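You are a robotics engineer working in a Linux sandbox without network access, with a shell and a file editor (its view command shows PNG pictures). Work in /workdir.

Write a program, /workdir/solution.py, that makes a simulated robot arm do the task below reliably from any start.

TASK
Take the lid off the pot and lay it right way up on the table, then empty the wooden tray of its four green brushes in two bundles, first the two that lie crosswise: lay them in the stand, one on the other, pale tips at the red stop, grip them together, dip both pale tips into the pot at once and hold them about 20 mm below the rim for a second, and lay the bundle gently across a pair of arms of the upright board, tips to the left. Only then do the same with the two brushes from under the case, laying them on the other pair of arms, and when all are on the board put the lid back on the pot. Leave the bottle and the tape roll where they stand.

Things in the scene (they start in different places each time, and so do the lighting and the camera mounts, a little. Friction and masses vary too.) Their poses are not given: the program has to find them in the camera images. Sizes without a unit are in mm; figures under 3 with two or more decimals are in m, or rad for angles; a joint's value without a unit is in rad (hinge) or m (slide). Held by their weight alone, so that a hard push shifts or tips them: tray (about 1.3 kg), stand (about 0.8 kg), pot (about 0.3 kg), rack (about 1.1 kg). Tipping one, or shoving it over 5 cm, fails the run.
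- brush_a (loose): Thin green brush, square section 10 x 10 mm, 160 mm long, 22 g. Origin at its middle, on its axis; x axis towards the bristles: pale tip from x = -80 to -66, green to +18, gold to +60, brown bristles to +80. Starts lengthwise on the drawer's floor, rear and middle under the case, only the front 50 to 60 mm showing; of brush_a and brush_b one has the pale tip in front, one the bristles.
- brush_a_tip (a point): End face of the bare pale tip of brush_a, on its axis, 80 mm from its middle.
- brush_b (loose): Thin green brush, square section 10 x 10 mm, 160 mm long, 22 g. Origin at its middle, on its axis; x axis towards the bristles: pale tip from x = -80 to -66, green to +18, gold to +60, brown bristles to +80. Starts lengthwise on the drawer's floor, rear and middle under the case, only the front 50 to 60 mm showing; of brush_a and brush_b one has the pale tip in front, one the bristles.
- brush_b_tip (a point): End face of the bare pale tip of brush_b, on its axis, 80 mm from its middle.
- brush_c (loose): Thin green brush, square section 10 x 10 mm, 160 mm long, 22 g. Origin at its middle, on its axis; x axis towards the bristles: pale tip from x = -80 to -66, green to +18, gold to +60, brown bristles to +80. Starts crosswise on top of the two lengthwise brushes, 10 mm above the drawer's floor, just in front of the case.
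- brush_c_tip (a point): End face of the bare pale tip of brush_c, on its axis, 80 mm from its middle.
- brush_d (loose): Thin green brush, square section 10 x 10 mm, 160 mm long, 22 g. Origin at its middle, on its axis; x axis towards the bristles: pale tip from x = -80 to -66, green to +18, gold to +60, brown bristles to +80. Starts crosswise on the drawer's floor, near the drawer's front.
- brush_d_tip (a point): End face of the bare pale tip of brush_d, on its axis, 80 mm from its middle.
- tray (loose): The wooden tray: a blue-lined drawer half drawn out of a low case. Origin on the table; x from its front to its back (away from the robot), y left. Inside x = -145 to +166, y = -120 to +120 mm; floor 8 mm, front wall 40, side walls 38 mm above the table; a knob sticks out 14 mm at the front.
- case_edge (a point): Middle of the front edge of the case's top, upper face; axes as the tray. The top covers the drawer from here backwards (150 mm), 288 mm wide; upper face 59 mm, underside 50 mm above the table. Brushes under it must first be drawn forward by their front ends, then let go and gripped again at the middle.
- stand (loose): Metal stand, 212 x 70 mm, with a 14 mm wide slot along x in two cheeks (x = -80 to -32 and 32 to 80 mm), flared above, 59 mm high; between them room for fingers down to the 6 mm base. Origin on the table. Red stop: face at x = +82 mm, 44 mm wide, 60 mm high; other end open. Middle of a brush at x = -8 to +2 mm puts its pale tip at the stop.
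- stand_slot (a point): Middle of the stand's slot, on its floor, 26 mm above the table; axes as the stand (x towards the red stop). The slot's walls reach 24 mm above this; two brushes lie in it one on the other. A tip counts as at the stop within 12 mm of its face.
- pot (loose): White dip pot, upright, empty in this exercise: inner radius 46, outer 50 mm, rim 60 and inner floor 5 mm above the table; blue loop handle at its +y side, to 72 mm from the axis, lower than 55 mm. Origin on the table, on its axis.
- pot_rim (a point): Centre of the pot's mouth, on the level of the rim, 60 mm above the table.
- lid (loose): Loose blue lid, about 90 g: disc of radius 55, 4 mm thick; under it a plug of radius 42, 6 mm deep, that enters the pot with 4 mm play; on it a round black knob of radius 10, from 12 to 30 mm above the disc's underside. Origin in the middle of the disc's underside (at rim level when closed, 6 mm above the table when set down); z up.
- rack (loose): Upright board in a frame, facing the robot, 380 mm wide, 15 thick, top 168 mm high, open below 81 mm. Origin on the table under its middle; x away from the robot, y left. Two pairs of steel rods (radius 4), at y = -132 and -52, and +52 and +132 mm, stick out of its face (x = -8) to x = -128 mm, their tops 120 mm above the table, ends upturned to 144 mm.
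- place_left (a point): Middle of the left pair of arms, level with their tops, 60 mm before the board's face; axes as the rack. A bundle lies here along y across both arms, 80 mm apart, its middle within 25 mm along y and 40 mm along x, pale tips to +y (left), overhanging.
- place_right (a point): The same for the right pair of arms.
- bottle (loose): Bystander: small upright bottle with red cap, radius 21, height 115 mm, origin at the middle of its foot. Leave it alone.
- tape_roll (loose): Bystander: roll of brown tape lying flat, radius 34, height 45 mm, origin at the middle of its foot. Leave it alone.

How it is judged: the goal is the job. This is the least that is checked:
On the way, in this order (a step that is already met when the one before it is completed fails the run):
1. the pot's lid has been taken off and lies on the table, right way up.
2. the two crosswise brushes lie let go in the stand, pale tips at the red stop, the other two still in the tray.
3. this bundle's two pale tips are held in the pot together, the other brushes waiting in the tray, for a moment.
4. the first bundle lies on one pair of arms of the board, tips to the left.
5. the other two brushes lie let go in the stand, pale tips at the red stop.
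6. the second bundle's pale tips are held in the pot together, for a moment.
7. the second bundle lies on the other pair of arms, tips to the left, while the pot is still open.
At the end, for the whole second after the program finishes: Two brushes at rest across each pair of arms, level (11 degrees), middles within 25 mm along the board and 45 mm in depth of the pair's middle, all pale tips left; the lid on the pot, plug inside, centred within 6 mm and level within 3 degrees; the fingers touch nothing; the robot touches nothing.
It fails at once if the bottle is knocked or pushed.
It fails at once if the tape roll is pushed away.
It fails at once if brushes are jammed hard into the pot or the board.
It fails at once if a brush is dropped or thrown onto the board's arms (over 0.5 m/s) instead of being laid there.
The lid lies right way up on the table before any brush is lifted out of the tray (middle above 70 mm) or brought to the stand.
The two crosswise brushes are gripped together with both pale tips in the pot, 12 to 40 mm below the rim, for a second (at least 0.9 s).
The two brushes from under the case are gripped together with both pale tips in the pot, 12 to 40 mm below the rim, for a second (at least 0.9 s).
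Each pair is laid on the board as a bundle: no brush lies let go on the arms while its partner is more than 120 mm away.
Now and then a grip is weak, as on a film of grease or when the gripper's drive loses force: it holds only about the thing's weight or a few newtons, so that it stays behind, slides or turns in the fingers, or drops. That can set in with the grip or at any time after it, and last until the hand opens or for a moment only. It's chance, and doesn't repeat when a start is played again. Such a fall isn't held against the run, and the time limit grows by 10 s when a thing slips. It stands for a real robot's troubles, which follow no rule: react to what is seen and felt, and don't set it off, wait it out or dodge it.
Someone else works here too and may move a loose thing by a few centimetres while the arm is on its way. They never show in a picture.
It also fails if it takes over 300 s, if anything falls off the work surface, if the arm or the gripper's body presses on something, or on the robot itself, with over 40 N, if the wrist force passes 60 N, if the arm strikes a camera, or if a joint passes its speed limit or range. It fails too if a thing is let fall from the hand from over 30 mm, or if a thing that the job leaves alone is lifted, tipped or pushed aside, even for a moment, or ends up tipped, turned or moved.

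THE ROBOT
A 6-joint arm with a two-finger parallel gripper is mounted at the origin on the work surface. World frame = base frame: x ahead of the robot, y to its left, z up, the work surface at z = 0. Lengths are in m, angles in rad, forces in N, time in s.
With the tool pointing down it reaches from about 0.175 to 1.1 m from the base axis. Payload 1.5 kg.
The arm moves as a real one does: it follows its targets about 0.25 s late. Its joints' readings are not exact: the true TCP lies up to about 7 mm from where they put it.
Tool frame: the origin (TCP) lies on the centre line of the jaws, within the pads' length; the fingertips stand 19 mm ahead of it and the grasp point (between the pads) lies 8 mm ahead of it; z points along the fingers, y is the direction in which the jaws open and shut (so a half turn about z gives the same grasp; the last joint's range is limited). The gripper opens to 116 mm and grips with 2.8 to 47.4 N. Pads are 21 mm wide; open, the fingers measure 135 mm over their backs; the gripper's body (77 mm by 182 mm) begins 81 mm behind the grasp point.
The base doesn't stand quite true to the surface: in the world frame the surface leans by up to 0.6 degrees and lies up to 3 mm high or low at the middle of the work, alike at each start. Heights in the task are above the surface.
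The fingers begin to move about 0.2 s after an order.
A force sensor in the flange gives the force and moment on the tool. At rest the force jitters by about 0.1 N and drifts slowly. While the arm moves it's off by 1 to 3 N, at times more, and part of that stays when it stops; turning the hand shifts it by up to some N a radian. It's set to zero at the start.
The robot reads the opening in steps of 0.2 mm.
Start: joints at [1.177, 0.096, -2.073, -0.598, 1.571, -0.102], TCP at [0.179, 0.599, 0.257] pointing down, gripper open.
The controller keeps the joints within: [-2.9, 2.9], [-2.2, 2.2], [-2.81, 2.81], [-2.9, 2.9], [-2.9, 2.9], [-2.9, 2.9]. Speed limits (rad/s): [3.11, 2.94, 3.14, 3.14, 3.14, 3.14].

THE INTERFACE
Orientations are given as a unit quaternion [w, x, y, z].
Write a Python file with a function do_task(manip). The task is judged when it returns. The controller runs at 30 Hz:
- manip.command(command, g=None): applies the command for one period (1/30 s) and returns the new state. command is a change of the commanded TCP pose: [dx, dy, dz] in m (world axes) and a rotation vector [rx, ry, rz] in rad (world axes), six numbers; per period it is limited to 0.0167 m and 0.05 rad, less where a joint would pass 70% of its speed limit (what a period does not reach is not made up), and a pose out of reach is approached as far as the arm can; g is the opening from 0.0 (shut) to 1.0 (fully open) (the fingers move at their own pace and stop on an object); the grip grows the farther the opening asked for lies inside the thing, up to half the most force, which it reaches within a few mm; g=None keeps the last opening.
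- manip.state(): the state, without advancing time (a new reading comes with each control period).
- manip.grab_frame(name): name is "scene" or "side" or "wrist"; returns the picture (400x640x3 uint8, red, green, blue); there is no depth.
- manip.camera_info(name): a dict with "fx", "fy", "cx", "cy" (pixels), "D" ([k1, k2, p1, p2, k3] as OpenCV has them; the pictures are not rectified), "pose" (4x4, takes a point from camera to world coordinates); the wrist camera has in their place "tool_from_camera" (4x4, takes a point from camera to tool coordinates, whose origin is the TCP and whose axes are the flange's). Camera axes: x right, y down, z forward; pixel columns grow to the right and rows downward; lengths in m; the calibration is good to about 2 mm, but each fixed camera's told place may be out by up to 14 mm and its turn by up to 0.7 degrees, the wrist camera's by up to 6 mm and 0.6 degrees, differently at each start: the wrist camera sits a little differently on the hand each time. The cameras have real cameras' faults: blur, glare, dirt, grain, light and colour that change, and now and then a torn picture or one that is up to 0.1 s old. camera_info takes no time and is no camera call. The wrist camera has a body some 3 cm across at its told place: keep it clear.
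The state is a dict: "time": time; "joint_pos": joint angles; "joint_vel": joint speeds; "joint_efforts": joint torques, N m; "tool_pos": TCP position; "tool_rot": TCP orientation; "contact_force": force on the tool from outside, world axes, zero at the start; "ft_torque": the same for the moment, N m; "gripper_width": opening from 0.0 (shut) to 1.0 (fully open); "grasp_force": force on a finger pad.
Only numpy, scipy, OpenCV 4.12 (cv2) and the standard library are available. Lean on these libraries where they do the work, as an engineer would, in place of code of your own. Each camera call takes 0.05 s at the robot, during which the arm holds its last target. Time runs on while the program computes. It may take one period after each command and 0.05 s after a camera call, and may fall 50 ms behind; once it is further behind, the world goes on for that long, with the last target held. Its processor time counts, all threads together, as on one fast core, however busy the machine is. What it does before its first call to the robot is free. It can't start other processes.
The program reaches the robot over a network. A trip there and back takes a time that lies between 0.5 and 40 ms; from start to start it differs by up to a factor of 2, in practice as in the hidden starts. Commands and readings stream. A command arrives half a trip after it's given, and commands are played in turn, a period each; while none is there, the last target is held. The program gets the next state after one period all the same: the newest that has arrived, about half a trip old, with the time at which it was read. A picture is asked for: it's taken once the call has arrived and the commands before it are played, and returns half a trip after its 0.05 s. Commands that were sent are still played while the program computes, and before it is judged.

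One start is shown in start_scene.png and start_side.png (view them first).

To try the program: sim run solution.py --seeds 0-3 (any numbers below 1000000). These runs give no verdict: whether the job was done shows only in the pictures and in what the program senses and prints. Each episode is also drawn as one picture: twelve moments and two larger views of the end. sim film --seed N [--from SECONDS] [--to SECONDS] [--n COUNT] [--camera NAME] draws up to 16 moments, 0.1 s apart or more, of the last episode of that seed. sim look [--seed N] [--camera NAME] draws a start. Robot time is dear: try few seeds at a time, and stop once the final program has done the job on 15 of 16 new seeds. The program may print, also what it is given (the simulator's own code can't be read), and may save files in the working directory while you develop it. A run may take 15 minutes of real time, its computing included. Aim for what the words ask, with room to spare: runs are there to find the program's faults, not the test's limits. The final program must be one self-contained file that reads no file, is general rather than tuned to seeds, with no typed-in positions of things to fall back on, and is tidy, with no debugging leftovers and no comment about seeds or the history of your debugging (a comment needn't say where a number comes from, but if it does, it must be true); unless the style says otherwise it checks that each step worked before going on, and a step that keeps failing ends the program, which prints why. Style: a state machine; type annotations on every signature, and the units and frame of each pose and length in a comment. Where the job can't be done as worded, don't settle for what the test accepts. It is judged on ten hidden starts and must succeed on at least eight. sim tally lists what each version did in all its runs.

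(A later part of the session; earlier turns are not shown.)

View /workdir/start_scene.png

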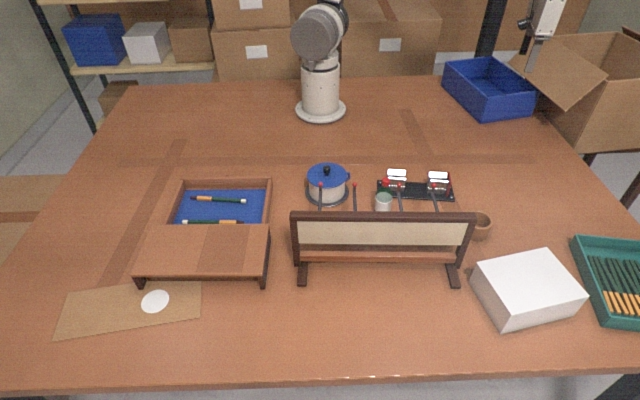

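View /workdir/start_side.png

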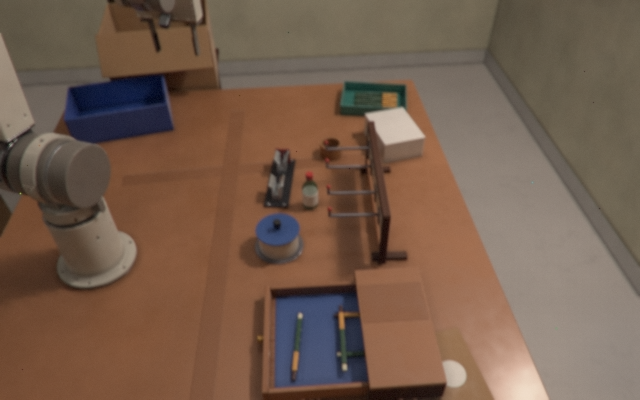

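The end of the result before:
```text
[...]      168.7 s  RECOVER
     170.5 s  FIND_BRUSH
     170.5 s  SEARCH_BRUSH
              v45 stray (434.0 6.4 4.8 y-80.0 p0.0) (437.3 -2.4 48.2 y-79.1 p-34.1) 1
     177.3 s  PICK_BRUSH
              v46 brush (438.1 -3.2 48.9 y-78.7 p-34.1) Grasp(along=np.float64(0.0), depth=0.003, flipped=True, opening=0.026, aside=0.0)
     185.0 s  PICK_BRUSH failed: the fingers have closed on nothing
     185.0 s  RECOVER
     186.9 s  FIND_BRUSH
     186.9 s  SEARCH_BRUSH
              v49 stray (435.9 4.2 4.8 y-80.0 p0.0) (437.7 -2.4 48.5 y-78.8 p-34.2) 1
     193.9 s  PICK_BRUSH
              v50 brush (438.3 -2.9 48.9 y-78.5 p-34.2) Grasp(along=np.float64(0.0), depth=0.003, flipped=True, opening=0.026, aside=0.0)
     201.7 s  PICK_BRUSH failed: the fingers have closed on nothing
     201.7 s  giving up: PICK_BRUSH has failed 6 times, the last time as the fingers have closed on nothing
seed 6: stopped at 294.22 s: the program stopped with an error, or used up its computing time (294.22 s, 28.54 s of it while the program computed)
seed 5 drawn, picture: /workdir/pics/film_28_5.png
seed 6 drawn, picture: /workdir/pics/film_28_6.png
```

```bash
cd /workdir && cat > /tmp/a.py <<'E'
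exec(open('dev/ld.py').read())
V,L=load(548550)
np.set_printoptions(precision=1,suppress=True,linewidth=200)
m=(L[:,0]>114)&(L[:,0]<120)
for r in L[m][::4]: print('%.2f'%r[0],r[1:4]*1000,r[4:7]*1000,r[7:10],r[10:12])
print(f(V[30].tool))
v=V[30]; im=v.image.copy()
show([V[29],V[30],V[28],V[31]])
E
python3 /tmp/a.py
```

View /workdir/pics/t.png

```text
114.02 [435.    7.  117.4] [434.9   6.6 116.6] [ 2.7 -1.9  0.6] [26.  0.]
114.15 [435.    7.  117.4] [435.5   6.1 116.4] [ 2.5 -1.8  0.7] [26.  0.]
114.28 [435.5   7.1 117.6] [435.5   6.1 109. ] [ 2.6 -1.5  0.5] [26.  0.]
114.42 [436.2   7.2 115.8] [435.5   6.1  94.6] [ 2.4 -1.9  1.3] [26.  0.]
114.55 [436.6   7.2 108.2] [435.5   6.1  81.3] [ 2.7 -1.7  1. ] [26.  0.]
114.68 [435.9   7.1  95.5] [435.5   6.1  75.9] [ 2.7 -1.3  0.5] [26.  0.]
114.82 [434.5   6.9  84.1] [435.5   6.1  75.9] [ 2.3 -1.8 -0.1] [26.  0.]
114.95 [435.    7.   79.1] [435.5   6.1  75.9] [ 2.8 -1.6  0.4] [26.  0.]
115.08 [435.8   7.1  78.1] [435.5   6.1  75.9] [ 2.5 -1.8  0.5] [26.  0.]
115.22 [435.9   7.1  77.7] [435.5   6.1  75.9] [ 3.  -1.8  0.6] [26.  0.]
115.35 [435.9   7.1  77.3] [435.5   6.1  75.7] [ 2.8 -1.6  0.6] [26.  0.]
115.48 [435.8   7.1  77. ] [435.5   6.1  75.1] [ 2.9 -1.8  0.8] [26.  0.]
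115.62 [435.7   7.1  76.6] [435.5   6.1  74.6] [ 3.  -1.7  0.3] [26.  0.]
115.75 [435.6   7.1  76. ] [435.5   6.1  74.1] [ 3.2 -1.8  0.5] [26.  0.]
115.88 [435.5   7.1  75.4] [435.5   6.1  73.5] [ 3.1 -1.6  0.6] [26.  0.]
116.02 [435.4   6.7  74.8] [435.5   6.1  73. ] [ 3.  -1.6  0.6] [26.  0.]
116.15 [435.3   6.4  74.2] [435.5   6.1  72.5] [ 2.9 -1.5  0.6] [26.  0.]
116.28 [435.9   6.5  74. ] [435.5   6.1  71.9] [ 3.  -1.5  0.6] [26.  0.]
116.42 [436.    6.5  73.5] [435.5   6.1  71.4] [ 3.  -1.4  0.6] [26.  0.]
116.55 [435.9   6.5  72.9] [435.5   6.1  70.9] [ 3.  -1.9  0.8] [26.  0.]
116.68 [435.8   6.5  72.3] [435.5   6.1  70.3] [ 3.1 -1.6  0.8] [26.  0.]
116.82 [435.7   6.4  71.8] [435.5   6.1  69.8] [ 3.1 -1.5  0.5] [26.  0.]
116.95 [435.6   6.4  71.2] [435.5   6.1  69.3] [ 2.8 -1.7  0.7] [26.  0.]
117.08 [435.5   6.4  70.6] [435.5   6.1  68.7] [ 2.8 -1.9  0.8] [26.  0.]
117.22 [435.4   6.4  70. ] [435.5   6.1  68.2] [ 3.1 -1.6  0.3] [26.  0.]
117.35 [435.3   6.4  69.5] [435.5   6.1  67.7] [ 2.8 -1.4  0.8] [26.  0.]
117.48 [435.5   6.4  69. ] [435.5   6.1  67.1] [ 2.8 -1.8  0.5] [26.  0.]
117.62 [435.9   6.5  68.7] [435.5   6.1  66.6] [ 2.5 -1.8  1. ] [26.   0.2]
117.75 [435.9   6.4  68.2] [435.5   6.1  66.1] [ 2.3 -1.5  2.3] [26.   0.6]
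117.88 [436.    6.4  67.8] [435.5   6.1  65.5] [ 2.2 -1.8  4.5] [26.   1.3]
118.02 [436.1   6.4  67.5] [435.5   6.1  70.6] [ 2.  -1.5  6.9] [26.   2.3]
118.15 [436.1   6.4  67.6] [435.5   6.1  70.6] [ 1.8 -1.8  5.5] [26.   2.1]
118.28 [435.8   6.4  68.4] [435.5   6.1  70.6] [ 3.  -1.4  0.2] [26.   0.1]
118.42 [436.2   6.4  70.2] [435.5   6.1  70.6] [ 3.3 -1.2  0.3] [26.  0.]
118.55 [436.5   6.5  71.3] [435.5   6.1  70.6] [ 2.9 -1.5  0.4] [26.  0.]
118.68 [436.5   6.5  71.7] [435.5   6.1  70.6] [ 3.  -1.8 -0.2] [26.  0.]
118.82 [436.5   6.6  71.7] [435.5   6.1  70.6] [ 3.  -1.8 -0.2] [26.  0.]
118.95 [436.5   6.6  71.8] [435.5   6.1  70.6] [ 3.1 -1.8 -0.1] [15.  0.]
119.08 [436.5   6.6  71.8] [435.5   6.1  70.6] [ 2.9 -1.8 -0.4] [8.4 0. ]
119.22 [436.5   6.6  71.8] [435.5   6.1  70.6] [ 2.7 -1.6 -0.1] [8. 0.]
119.35 [436.5   6.6  71.8] [435.5   6.1  70.6] [ 3.  -1.7 -0.2] [8. 0.]
119.48 [436.5   6.6  71.8] [435.5   6.1  70.6] [ 2.9 -1.7 -0. ] [8. 0.]
119.62 [436.5   6.6  71.8] [435.5   6.1  70.6] [ 2.9 -1.6 -0.2] [8.9 0. ]
119.75 [436.5   6.6  71.8] [435.5   6.1  70.6] [ 3.1 -1.6 -0.1] [17.1  0. ]
119.88 [436.5   6.6  71.8] [435.5   6.1  70.6] [ 3.3 -1.4  0. ] [17.9  0. ]
(434.9 6.9 117.6 y-80.0 p-34.3)
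```

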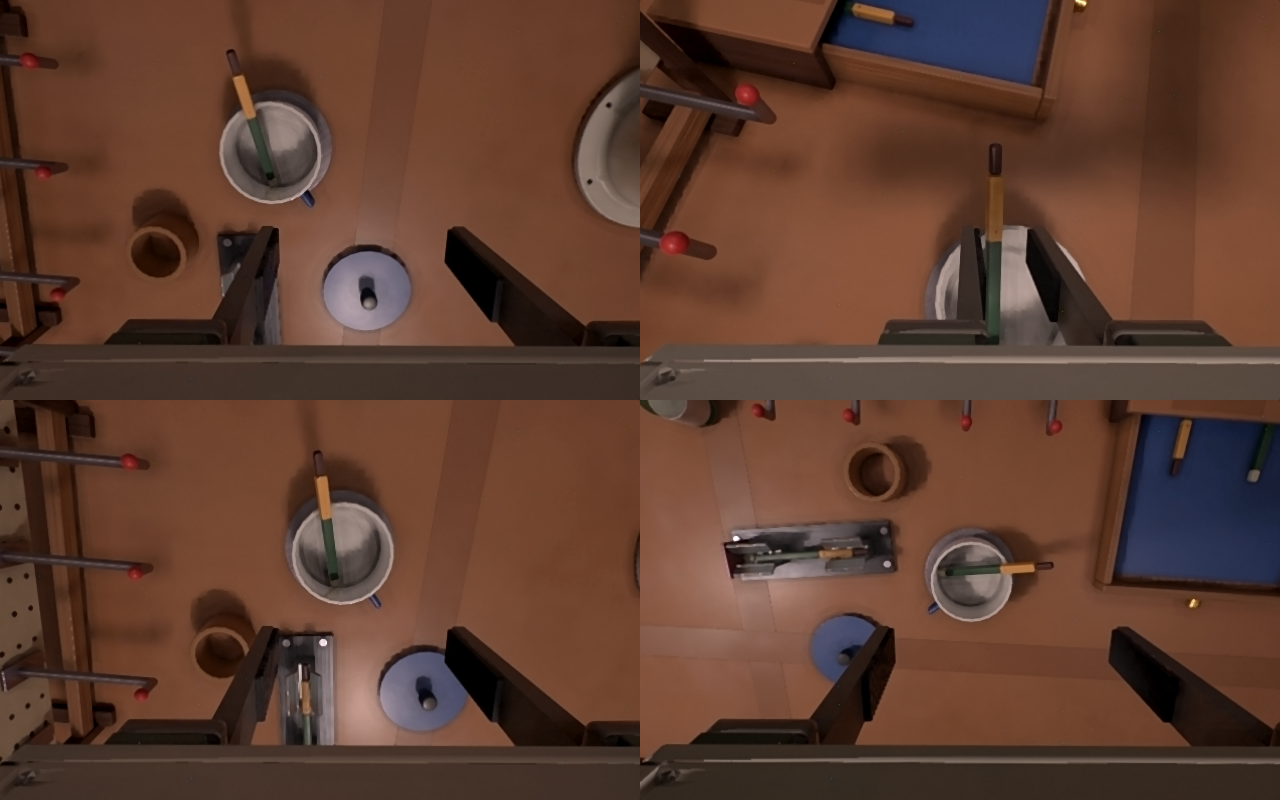

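```bash
cd /workdir && cp -r src /tmp/src_backup1 && cat > /tmp/ed.py <<'E'
import re
def sub(fn, *pairs):
    p='src/'+fn; s=open(p).read()
    for a,b in pairs:
        assert s.count(a)==1,(fn,a,s.count(a))
        s=s.replace(a,b)
    open(p,'w').write(s)
E
cat > /tmp/e1.py <<'E'
exec(open('/tmp/ed.py').read())
sub('b_geom.py',
('''FULL_OPENING = 0.116
''','''FULL_OPENING = 0.116  # tool y, between the pads
'''),
('''PAD_THICKNESS = 0.003
''',''),
('''BRUSH_SIDE = 0.010
''','''BRUSH_SIDE = 0.010  # along brush y and z
'''),
('''  # holds a bundle
''','''  # box round a bundle
'''),
('''STAND_BASE = 0.106, 0.035, 0.006  # base plate
STOP_FACE, STOP_HALF_Y, STOP_TOP = 0.082, 0.022, 0.060
SLOT_FLOOR = 0.026

POT_INNER, POT_OUTER, POT_RIM = 0.046, 0.050, 0.060
LID_RADIUS, LID_THICKNESS, LID_PLUG = 0.055, 0.004, 0.006
KNOB_RADIUS, KNOB_TOP = 0.010, 0.030

ROD_Y = (-0.132, -0.052, 0.052, 0.132)
ROD_TOP = 0.120
BALL_X, BALL_Z = -0.128, 0.139  # the red balls on the rods' upturned ends
''','''STAND_BASE = 0.106, 0.035, 0.006  # stand |x|, |y|, z of the base plate
STOP_FACE, STOP_HALF_Y, STOP_TOP = 0.082, 0.022, 0.060  # stand x, |y|, z
SLOT_FLOOR = 0.026  # stand z

POT_INNER, POT_OUTER, POT_RIM = 0.046, 0.050, 0.060  # radii, pot z
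LID_RADIUS, LID_THICKNESS, LID_PLUG = 0.055, 0.004, 0.006  # radius, lid z, lid -z
KNOB_RADIUS, KNOB_TOP = 0.010, 0.030  # radius, lid z

ROD_Y = (-0.132, -0.052, 0.052, 0.132)  # rack y
ROD_TOP = 0.120  # rack z
BALL_X, BALL_Z = -0.128, 0.139  # rack x, z of the red balls on the rods' upturned ends
'''),
('''BOTTLE_RADIUS, BOTTLE_TOP = 0.021, 0.115
TAPE_RADIUS, TAPE_TOP = 0.034, 0.045
''','''BOTTLE_RADIUS, BOTTLE_TOP = 0.021, 0.115  # radius, bottle z
TAPE_RADIUS, TAPE_TOP = 0.034, 0.045  # radius, tape z
'''),
('''"""The load does not show where it was gripped."""''','''"""The load is not where it was gripped."""'''),
('''"""Pose at `position` (m), turned''','''"""Pose at `position` (parent frame, m), turned'''),
('''"""Horizontal distance (m) between two poses."""''','''"""Horizontal distance (m) between two poses (world)."""'''),
('''"""All points (m) with these coordinates, one per row."""''','''"""All points with these coordinates (m, any one frame), one per row."""'''),
)
sub('c_view.py',
('''    tool: Array  # pose of the tool
    mount: Array  # pose of the camera in the tool frame
''','''    tool: Array  # pose of the tool (world, m)
    mount: Array  # pose of the camera (tool frame, m)
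'''),
('''"""Pose of the camera."""''','''"""Pose of the camera (world, m)."""'''),
('''        inner, outer = self.opening / 2 - 0.001, self.opening / 2 + FINGER_THICKNESS + 0.002
        parts = [box_corners((0.0, 0.026), (-0.095, 0.095), (-0.110, -0.096))]
''','''        inner, outer = self.opening / 2 - 0.001, self.opening / 2 + FINGER_THICKNESS + 0.002  # tool |y|, m
        parts = [box_corners((0.0, 0.026), (-0.095, 0.095), (-0.110, -0.096))]  # tool frame, m
'''),
('''"""Resample on the plane at world z = `height`: columns along x, rows along y, from `corner` (m)."""''',
 '''"""Resample at world z = `height` in steps of `cell`: columns along x, rows along y, from `corner` (all m)."""'''),
('''"""World points (m) at world z = `height` that show at these pixels."""''','''"""World points (m) at world z = `height` (m) that show at these pixels."""'''),
('''"""Corners (m), anticlockwise."""''','''"""Corners (thing's frame, m), anticlockwise."""'''),
('''"""Points (m) round the origin, anticlockwise''','''"""Points (thing's frame, m) round the origin, anticlockwise'''),
('''"""Polygon (m) of the area''','''"""Polygon (thing's frame, m) of the area'''),
('''"""Pose and score of the best match."""''','''"""Pose (world, m) and score of the best match."""'''),
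('''"""Score a template with its origin within `reach` (m in x and y) of `centre` (world, m)."""''',
 '''"""Score a template with its origin within `reach` (m in x and y) of `centre` (world, m), `cell` (m) apart."""'''),
('''"""A level circle round the thing's z axis (m), with the cue inside."""''','''"""A level circle round the z axis (thing's frame, m), with the cue inside."""'''),
('''of an edge of the thing at `pose`.''','''of an edge of the thing at `pose` (world, m).'''),
('''"""Move `pose` until the outlines''','''"""Move `pose` (world, m) until the outlines'''),
('''its own x, y and z.
    Returns''','''its own x, y and z; `reaches` are
    the pixels searched in each round; `masked` leaves out what the hand and the hidden bodies cover.
    Returns'''),
('''    def moved(amount: Array) -> Array:
''','''    def moved(amount: Array) -> Array:
        """The pose (world, m) after a change."""
'''),
('''    def misses(amount: Array) -> Array:
''','''    def misses(amount: Array) -> Array:
        """Each point's distance (pixels) from its edge after a change, then the change itself."""
'''),
)
sub('d_things.py',
('''# The things. `near` is a pose to search round and `reach` how far (m).''','''# The things. `near` is a pose (world, m) to search round, `reach` how far (m), `yaws` which headings (rad).'''),
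('''"""Template of the box x0, x1, y0, y1 (m), with a strip of `width` (m) inside and outside each border."""''',
 '''"""Template of the box x0, x1, y0, y1 (thing's frame, m), with strips of `width` (m) along its borders."""'''),
('''"""The fingers' silhouette as the wrist camera sees it (tool frame, m)."""''','''"""The fingers' silhouette (tool frame, m) as the wrist camera sees it at this opening (m)."""'''),
('''"""The camera's true pose in the tool frame, from''','''"""The camera's true pose (tool frame, m), from'''),
('''    shifts = box_corners(steps, steps, steps)[:, None]
''','''    shifts = box_corners(steps, steps, steps)[:, None]  # tool frame, m
'''),
('''"""Rough pose of the lid, at''','''"""Rough pose (world, m) of the lid, at'''),
('''"""Pose of the lid, taken as level."""''','''"""Pose (world, m) of the lid, taken as level."""'''),
('''    pose, _ = fit([(view, [hoop("blue", LID_RADIUS, LID_THICKNESS)])], spot_lid([view], near, reach), slack, (20, 8, 3))
''','''    pose = spot_lid([view], near, reach)
    pose, _ = fit([(view, [hoop("blue", LID_RADIUS, LID_THICKNESS)])], pose, slack, (20, 8, 3))
'''),
('''"""Pose of a level lid that would have its knob where the knob of the lid near `lid` shows."""''',
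 '''"""Pose (world, m) of a level lid that would have its knob where that of the lid at pose `lid` shows."""'''),
('''"""Pose of the open pot''','''"""Pose (world, m) of the open pot'''),
('''"""Rough pose of the bottle''','''"""Rough pose (world, m) of the bottle'''),
('''"""Rough pose of the tape roll''','''"""Rough pose (world, m) of the tape roll'''),
('''"""Rough pose of the stand''','''"""Rough pose (world, m) of the stand'''),
('''"""Pose of the stand from''','''"""Pose (world, m) of the stand from'''),
('''"""The stand's pose, turned''','''"""The stand's pose (world, m), turned'''),
('''"""Rough pose of the rack''','''"""Rough pose (world, m) of the rack'''),
('''"""Pose of the rack''','''"""Pose (world, m) of the rack'''),
('''    anchor = transform(near, (BALL_X, 0, 0))
''','''    anchor = transform(near, (BALL_X, 0, 0))  # the template's origin (world, m)
'''),
('''"""Rough pose of the tray''','''"""Rough pose (world, m) of the tray'''),
('''"""Pose of the tray''','''"""Pose (world, m) of the tray'''),
('''"""Rough poses of the brushes''','''"""Rough poses (world, m) of the brushes'''),
('''"""The sides of a brush and the colour changes on its top (brush frame, m)."""''',
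 '''"""The sides of the brush at `pose` (world) and the colour changes on its top (brush frame, m)."""'''),
('''one row for each of the poses."""''','''one row for each of the poses (world)."""'''),
('''"""Contrast at each colour change (rows) of a brush at each of the poses (columns), and whether it shows."""''',
 '''"""Contrast at each colour change (rows) of a brush at each world pose (columns), and whether it shows."""'''),
('''    offsets = np.array([0.0015, 0.003, 0.005])
''','''    offsets = np.array([0.0015, 0.003, 0.005])  # along brush x, m
'''),
('''"""For each of the poses, how well''','''"""For each of the poses (world, m), how well'''),
('''"""Pose of a brush within a few mm''','''"""Pose (world, m) of a brush within a few mm'''),
('''"""Pose of the brush within a few mm''','''"""Pose (world, m) of the brush within a few mm'''),
('''    """Pose and likeness of a brush at any height and slope above world z = `table` (m), from two views.

    `level` is a level pose that fits the first view.
    """
    anchor = make_pose((GREEN_END, 0, BRUSH_SIDE / 2))
    sight = (level @ anchor)[:3, 3] - views[0].camera[:3, 3]
    hinge = np.cross(level[:3, 0], sight)  # turning about this keeps the brush on its line in the first view
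    axes = Rotation.from_rotvec(np.outer(np.radians(np.arange(-50, 51, 2)), hinge / np.linalg.norm(hinge))).apply(level[:3, 0])
    turns = np.array([make_pose((0, 0, 0), np.arctan2(y, x), -np.arcsin(z)) @ np.linalg.inv(anchor)
                      @ make_pose((slide, 0, 0)) for (x, y, z), slide in product(axes, (-0.003, 0.0, 0.003))])
    heights = table + np.arange(0.008, 0.150, 0.003)
    shifts = np.array([make_pose(views[0].camera[:3, 3] + sight * (z - views[0].camera[2, 3]) / sight[2]) for z in heights])
''','''    """Pose (world, m) and likeness of a brush at any height and slope above world z = `table` (m).

    `level` is a level pose (world, m) that fits the first view; the other views tell the height and the slope.
    """
    anchor = make_pose((GREEN_END, 0, BRUSH_SIDE / 2))  # where the green ends (brush frame, m)
    eye = views[0].camera[:3, 3]  # world, m
    sight = (level @ anchor)[:3, 3] - eye
    hinge = np.cross(level[:3, 0], sight)  # turning about this keeps the brush on its line in the first view
    tilts = Rotation.from_rotvec(np.outer(np.radians(np.arange(-50, 51, 2)), hinge / np.linalg.norm(hinge)))
    turns = np.array([make_pose((0, 0, 0), np.arctan2(y, x), -np.arcsin(z)) @ np.linalg.inv(anchor)
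                      @ make_pose((slide, 0, 0))
                      for (x, y, z), slide in product(tilts.apply(level[:3, 0]), (-0.003, 0.0, 0.003))])
    heights = table + np.arange(0.008, 0.150, 0.003)  # world z of the anchor, m
    shifts = np.array([make_pose(eye + sight * (z - eye[2]) / sight[2]) for z in heights])
'''),
('''"""Pose in the tool frame of the brush between the pads, which may have slid a little from `near`."""
    slides = np.arange(-0.016, 0.0161, 0.002)
''','''"""Pose (tool frame, m) of the brush between the pads, which may have slid a little from `near` (tool frame)."""
    slides = np.arange(-0.016, 0.0161, 0.002)  # along brush x, m
'''),
('''"""Front end of a brush that lies lengthwise on the blue lining, x along it to the back."""''',
 '''"""Pose (world, m) of the front end of a brush that lies lengthwise on the lining, x along it to the back."""'''),
)
sub('e_arm.py',
('''"""The pose moved up by''','''"""The pose (world) moved up by'''),
('''at this tool pose."""''','''at this tool pose (world, m)."""'''),
('''# the commanded tool pose''','''# the commanded tool pose (world, m)'''),
('''# pose of the camera in the tool frame''','''# pose of the camera (tool frame, m)'''),
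('''"""Measured pose of the tool."""''','''"""Measured pose of the tool (world, m)."""'''),
('''"""Command a tool pose and an opening''','''"""Command a tool pose (world, m) and an opening'''),
('''"""Send the tool straight to `goal` at `speed` (m/s); returns before the arm has caught up.''','''"""Send the tool straight to `goal` (world, m) at `speed` (m/s); returns before the arm has caught up.'''),
('''        Until the next move, a change''','''        The fingers go to `opening` (m). Until the next move, a change'''),
('''        a, b, c = (self.manip.grab_frame("wrist") for _ in range(3))
        median = np.maximum(np.minimum(a, b), np.minimum(np.maximum(a, b), c))
''','''        median = np.median([self.manip.grab_frame("wrist") for _ in range(3)], axis=0).astype(np.uint8)
'''),
)
sub('f_scene.py',
('''"""World z (m) of the table under a world position."""''','''"""World z (m) of the table under a world position (m)."""'''),
('''"""Take in that a measured pose lies''','''"""Take in that a measured pose (world, m) lies'''),
('''"""The pose moved up or down''','''"""The pose (world, m) moved up or down'''),
('''"""The last known pose of each thing."""''','''"""The last known pose (world, m) of each thing."""'''),
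('''        half = BRUSH_SIDE / 2
        for brush, x in product(self.brushes, np.arange(-0.075, 0.076, 0.010)):  # in level pieces, with 4 mm to spare
            boxes.append((make_pose(transform(brush, (x, 0, 0)), yaw_of(brush)), -half, half, -half, half, half + 0.004))
        rings = [(self.pot, POT_INNER, POT_OUTER, POT_RIM),  # pose, inner and outer radius, top
''','''        half, spare = BRUSH_SIDE / 2, 0.004  # m
        for brush, x in product(self.brushes, np.arange(-0.075, 0.076, 0.010)):  # a sloping brush in level pieces
            piece = make_pose(transform(brush, (x, 0, 0)), yaw_of(brush))
            boxes.append((piece, -half, half, -half, half, half + spare))
        rings = [(self.pot, POT_INNER - spare, POT_OUTER, POT_RIM + spare),  # pose; radii and top in its frame, m
'''),
('''# pose, x0, x1, y0, y1, top''','''# pose; x, y, top in its frame, m'''),
('''at this pose and opening (m), above the things within `margin` (m)."""''','''at this pose (world) and opening (m), over things within `margin` (m)."""'''),
('''        hand = np.r_[box_corners((-PAD_HALF_WIDTH, 0, PAD_HALF_WIDTH), np.r_[finger_y, -finger_y],
                                 np.linspace(-0.07, FINGERTIP, 10)),
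                     box_corners(np.linspace(-0.0385, 0.0385, 11), np.linspace(-0.091, 0.091, 21), -0.073),
                     box_corners((0.06, 0.08, 0.10), (-0.04, -0.02, 0.0), -0.14)]
        points = transform(tool, hand)
''','''        fingers = box_corners((-PAD_HALF_WIDTH, 0, PAD_HALF_WIDTH), np.r_[finger_y, -finger_y],
                              np.linspace(-0.07, FINGERTIP, 10))  # these three in the tool frame, m
        body = box_corners(np.linspace(-0.0385, 0.0385, 11), np.linspace(-0.091, 0.091, 21), -0.073)
        camera = box_corners((0.06, 0.08, 0.10), (-0.04, -0.02, 0.0), -0.14)
        points = transform(tool, np.r_[fingers, body, camera])
'''),
('''between two tool poses."""''','''between two tool poses (world)."""'''),
('''"""Whether a brush at this pose reaches''','''"""Whether a brush at this pose (world, m) reaches'''),
('''        """Pose on the table near the pose `wanted`, clear for `radius` (m) and in reach for `overhang` (m) round it."""
        cell = 0.004
        corner, size = np.array([0.05, -0.65]), (170, 326)
''','''        """Pose (world, m) on the table near `wanted`, clear for `radius` (m) and in reach for `overhang` (m)."""
        corner, cell, size = np.array([0.05, -0.65]), 0.004, (170, 326)  # the grid searched: world m, m, cells
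'''),
)
sub('g_job.py',
('''# tool poses whose pictures cover the work area''','''# tool poses (world, m) whose pictures cover the work area'''),
('''0.026, 0.050, 0.090  # m
''','''0.026, 0.050, 0.090  # m between the pads
'''),
('''BUNDLE_DEPTH = 0.016''','''STRAY_DEPTH = 0.003  # the same for a stray brush, whose height is less sure
BUNDLE_DEPTH = 0.016'''),
('''DIP_TILT = np.radians(40)
''','''DIP_TILT = np.radians(40)  # of the bundle from the horizontal
'''),
('''MOST_FAILURES = 6  # of one step with one bundle
''','''MOST_FAILURES, MOST_FAILED_SEARCHES = 6, 2  # of one step with one bundle
'''),
('''    pose: Array  # tool frame; of''','''    pose: Array  # tool frame, m; of'''),
('''"""Tool pose for the brush at this pose."""''','''"""Tool pose (world, m) for the brush at this pose (world, m)."""'''),
('''"""Tool pose at world z = `height` (m) that shows `pose` ahead of the fingers, or `aside` (m) of there."""''',
 '''"""Tool pose at world z = `height` (m) that shows `pose` (world) ahead of the fingers, or `aside` (m) of there."""'''),
('''# pose of the brush to be gripped next, or of its front end''','''# pose (world, m) of the brush to be gripped next, or of its front end'''),
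('''        self.stray_place = make_pose(WORK_CENTRE)  # pose near which the last of them should lie''','''        self.stray_place = np.eye(4)  # pose (world, m) near which the last of them should lie'''),
('''                if failures[step, self.bundles_done] >= MOST_FAILURES:
                    self.say(f"giving up: {step.name} has failed {MOST_FAILURES} times, the last time as {failure}")
''','''                most = MOST_FAILED_SEARCHES if step in (Step.SEARCH_BRUSH, Step.SEARCH_LID) else MOST_FAILURES
                if failures[step, self.bundles_done] >= most:
                    self.say(f"giving up: {step.name} has failed {most} times, the last time because {failure}")
'''),
('''"""Take the tool to `goal` over''','''"""Take the tool to `goal` (world, m) over'''),
('''"""Hover over the tool pose that `aim` makes of a view, until two looks agree; returns that pose."""''',
 '''"""Hover over the tool pose (world, m) that `aim` makes of a view until it stays put; returns that pose."""'''),
('''"""Go down to the tool pose `grasp`, feeling for the last `careful` (m), and grip the thing at its pose."""''',
 '''"""Go down to `grasp`, feeling for the last `careful` (m), and grip what lies at `thing` (both world poses)."""'''),
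('''"""Tool pose that puts the load at pose `place`."""''','''"""Tool pose (world, m) that puts the load at pose `place` (world, m)."""'''),
('''"""Lower the load until it touches within `leeway` (m) of the tool pose `goal`; returns how far above."""''',
 '''"""Lower the load until it touches within `leeway` (m) of the tool pose `goal` (world); returns m above it."""'''),
('''"""Pose of a brush in the stand with''','''"""Pose (world, m) of a brush in the stand with'''),
('''SLOT_FLOOR + (layer + 0.5) * BRUSH_SIDE
''','''SLOT_FLOOR + (layer + 0.5) * BRUSH_SIDE  # stand frame, m
'''),
('''"""Pose of the upper brush of''','''"""Pose (world, m) of the upper brush of'''),
('''        grasp_height = 0.013 + FINGERTIP  # lid frame, m

        def aim(view: View) -> Array:
''','''        grasp_height = 0.013 + FINGERTIP  # lid z of the TCP, m

        def aim(view: View) -> Array:
            """Tool pose (world, m) on the knob."""
'''),
('''        def find_pot(view: View) -> Array:
            return measure_pot(self.check_load(view), scene.pot, 0.06)

        if self.load is None:''','''        if self.load is None:'''),
('''            before, scene.pot = scene.pot, self.examine(find_pot)''','''            before, scene.pot = scene.pot, self.examine(self.find_pot)'''),
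('''        def find_pot(view: View) -> Array:
            return measure_pot(self.check_load(view), scene.pot, 0.06)

        self.travel(overview(scene.pot, yaw, 0.18, aside=0.03))
        scene.pot = self.examine(find_pot)''','''        self.travel(overview(scene.pot, yaw, 0.18, aside=0.03))
        scene.pot = self.examine(self.find_pot)'''),
('''scene.pot = find_pot(self.arm.look())''','''scene.pot = self.find_pot(self.arm.look())'''),
('''    def sideways(self) -> float:''','''    def find_pot(self, view: View) -> Array:
        """Pose (world, m) of the open pot, seen past the load."""
        return measure_pot(self.check_load(view), self.scene.pot, 0.06)

    def sideways(self) -> float:'''),
('''        on_floor = TRAY_FLOOR + BRUSH_SIDE / 2
        drawer = make_pose(((TRAY_FRONT + CASE_EDGE) / 2, 0, on_floor))

        def choose(view: View) -> Step:
''','''        on_floor = TRAY_FLOOR + BRUSH_SIDE / 2  # tray z of a brush's axis, m
        drawer = make_pose(((TRAY_FRONT + CASE_EDGE) / 2, 0, on_floor))  # middle of its open part (tray frame, m)

        def choose(view: View) -> Step:
            """Take the topmost free brush, or else one that has to be drawn out first."""
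'''),
('''        def aim(view: View) -> Array:
            end = spot_front_end''','''        def aim(view: View) -> Array:
            """Tool pose (world, m) on the front end."""
            end = spot_front_end'''),
('''        _, y, z = local(scene.tray, self.brush[:3, 3])
''','''        _, y, z = local(scene.tray, self.brush[:3, 3])  # tray frame, m
'''),
('''        """The grasp nearest to the brush's middle for which the hand has room."""
        def turning(flipped: bool) -> float:
''','''        """The grasp nearest to the middle of the brush at this pose (world, m) for which the hand has room."""
        def turning(flipped: bool) -> float:
            """How far (rad) the wrist turns to the brush and on to the stand, plus a charge for flipping."""
'''),
('''            grasp = Grasp(along, BRUSH_DEPTH, flipped, opening, aside)''','''            grasp = Grasp(along, STRAY_DEPTH if self.strays else BRUSH_DEPTH, flipped, opening, aside)'''),
('''        if self.strays:  # its height is less sure, so reach deeper and feel the way
            grasp = replace(grasp, depth=0.003)

        def aim(view: View) -> Array:
''','''
        def aim(view: View) -> Array:
            """Tool pose (world, m) on the brush."""
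'''),
('''        def aim(view: View) -> Array:
            scene.stand = measure_stand(self.check_load''','''        def aim(view: View) -> Array:
            """Tool pose (world, m) with the load in the slot."""
            scene.stand = measure_stand(self.check_load'''),
('''        def upper_brush(view: View) -> Array | None:
''','''        def upper_brush(view: View) -> Array | None:
            """Its pose (world, m); None if the stand is empty, as it should be."""
'''),
('''transform(brush, (-BRUSH_HALF, 0, 0)))
''','''transform(brush, (-BRUSH_HALF, 0, 0)))  # stand frame, m
'''),
('''        upper_x = local(scene.stand, self.brush[:3, 3])[0]

        def upper() -> Array:
''','''        upper_x = local(scene.stand, self.brush[:3, 3])[0]  # stand frame, m

        def upper() -> Array:
            """Pose (world, m) of the upper brush."""
'''),
('''        def grasp() -> Array:
''','''        def grasp() -> Array:
            """Tool pose (world, m) on the bundle, at its middle unless the hand's body lacks room there."""
'''),
('''        def aim(view: View) -> Array:
            scene.stand = measure_stand(view, scene.stand, 0.0)''','''        def aim(view: View) -> Array:
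            """The grasp (world, m) after measuring the stand again."""
            scene.stand = measure_stand(view, scene.stand, 0.0)'''),
('''        def see_both_lifted(view: View) -> None:
''','''        def see_both_lifted(view: View) -> None:
            """Note it if the lower brush has stayed behind."""
'''),
('''            """Tool pose with the tips a little past the pot's axis, turned off the board if it is close."""
            tips = make_pose((0.014, 0, POT_RIM - DIP_DEPTH), np.pi, -DIP_TILT)
            upper = tips @ make_pose((BRUSH_HALF, 0, BRUSH_SIDE / 2))
''','''            """Tool pose (world, m) with the tips a little past the pot's axis, turned off the board if it is close."""
            tips = make_pose((0.014, 0, POT_RIM - DIP_DEPTH), np.pi, -DIP_TILT)  # pot frame, m
            upper = tips @ make_pose((BRUSH_HALF, 0, BRUSH_SIDE / 2))  # the upper brush (pot frame, m)
'''),
('''        depths = POT_RIM - local(scene.pot, transform(view.tool @ self.load.pose,
                                                      [(-BRUSH_HALF, 0, 0), (-BRUSH_HALF, 0, -BRUSH_SIDE)]))[:, 2]
''','''        ends = transform(view.tool @ self.load.pose, [(-BRUSH_HALF, 0, 0), (-BRUSH_HALF, 0, -BRUSH_SIDE)])  # world, m
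        depths = POT_RIM - local(scene.pot, ends)[:, 2]  # below the rim, m
'''),
('''        def aim(view: View) -> Array:
            scene.rack =''','''        def aim(view: View) -> Array:
            """Tool pose (world, m) with the bundle on its arms."""
            scene.rack ='''),
('''        def see_bundle(view: View) -> None:
''','''        def see_bundle(view: View) -> None:
            """Fail unless two brushes show there, or one at the height of an upper brush."""
'''),
('''        def look() -> View:
''','''        def look() -> View:
            """A view without the brushes that are where they belong."""
'''),
('''        def inspect(rough: Array) -> list[Array]:
''','''        def inspect(rough: Array) -> list[Array]:
            """Poses (world, m) of the brushes round a rough pose (world, m), from two views."""
'''),
('''                    pose, likeness = measure_fallen_brush(views, fit_brush(views[:1], start, level_slack(0.02))[0], table)
''','''                    level, _ = fit_brush(views[:1], start, level_slack(0.02))
                    pose, likeness = measure_fallen_brush(views, level, table)
'''),
('''                    if likeness > BRUSH_LIKENESS and all(np.abs(pose - other).max() > 0.006 and
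                                                         np.linalg.norm((pose - other)[:3, 3]) > 0.006 for other in found):
''','''                    is_new = all(np.linalg.norm((pose - other)[:3, 3]) > 0.006 for other in found)
                    if is_new and likeness > BRUSH_LIKENESS:
'''),
('''        for pose in (overview(self.stray_place, 0.0, 0.32), *sorted(SURVEY, key=lambda pose: gap(pose, self.stray_place))):
            self.travel(pose, FULL_OPENING)
            view = look()
            seen = spot_brushes([view], scene.table.under(view.camera @ make_pose((0, 0, 0.45)), 0.025), 0.3, yaw_range(0, 180, 4))
            seen = [rough for rough in seen if not scene.is_under_case(rough) and gap(rough, np.eye(4)) < 0.85]
            for rough in sorted(seen, key=lambda rough: gap(rough, self.stray_place))[:3]:
                found =''','''        nearness = partial(gap, self.stray_place)
        inspected: list[Array] = []
        for pose in (overview(self.stray_place, 0.0, 0.32), *sorted(SURVEY, key=nearness)):
            self.travel(pose, FULL_OPENING)
            view = look()
            seen = spot_brushes([view], self.middle_of(view, 0.025), 0.3, yaw_range(0, 180, 4))
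            seen = [rough for rough in seen if not scene.is_under_case(rough) and gap(rough, np.eye(4)) < 0.85]
            for rough in sorted(seen, key=nearness)[:3]:
                if any(gap(rough, other) < 0.03 for other in inspected):
                    continue
                inspected.append(rough)
                found ='''),
('''measure_lid(view, scene.table.under(view.camera @ make_pose((0, 0, 0.45)), 0.03), 0.3)''','''measure_lid(view, self.middle_of(view, 0.03), 0.3)'''),
('''    def search_brush(self) -> Step:''','''    def middle_of(self, view: View, above: float) -> Array:
        """Pose (world, m) about in the middle of a view from high up, `above` (m) the table."""
        return self.scene.table.under(view.camera @ make_pose((0, 0, 0.45)), above)

    def search_brush(self) -> Step:'''),
)
sub('a_head.py',('from functools import cached_property','from functools import cached_property, partial'))
E
python3 /tmp/e1.py && sh dev/build.sh && cat > dev/lint.py <<'E'
import ast,re,collections
s=open('solution.py').read(); t=ast.parse(s)
for i,l in enumerate(s.splitlines(),1):
    if len(l)>120: print('long',i,len(l),l.strip()[:60])
words=collections.Counter(re.findall(r'\w+',s))
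for n in ast.walk(t):
    if isinstance(n,ast.FunctionDef):
        if n.returns is None or any(a.annotation is None and a.arg!='self' for a in n.args.args): print('annot',n.name)
        if not ast.get_docstring(n) and n.name!='__init__': print('nodoc',n.name)
        if words[n.name]<2 and n.name.upper() not in words and n.name!='do_task': print('unused fn',n.name)
        st={x.id for x in ast.walk(n) if isinstance(x,ast.Name) and isinstance(x.ctx,ast.Store)}
        ld={x.id for x in ast.walk(n) if isinstance(x,ast.Name) and isinstance(x.ctx,ast.Load)}
        for v in (st|{a.arg for a in n.args.args})-ld-{'_','self'}: print('unused var',n.name,v)
    if isinstance(n,ast.Name) and isinstance(n.ctx,ast.Store) and words[n.id]<2: print('unused',n.id)
    if isinstance(n,ast.alias) and words[n.asname or n.name]<2: print('unused import',n.name)
print(re.findall(r'(?i)seed|dbg|debug|todo',s), len(s.splitlines()))
E
python3 dev/lint.py; python3 -c "
import numpy as np,time
a=[np.random.randint(0,255,(400,640,3),np.uint8) for _ in range(3)]
t=time.time();np.median(a,axis=0).astype(np.uint8);print(time.time()-t)
t=time.time();np.sort(a,axis=0)[1];print(time.time()-t)"
```

```text
long 639 121 """Pose (world, m) of a brush within a few mm of `near`, and
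long 805 127 The fingers go to `opening` (m). Until the next move, a chan
unused fn unproject
[] 1730
0.04413628578186035
0.028064966201782227
```

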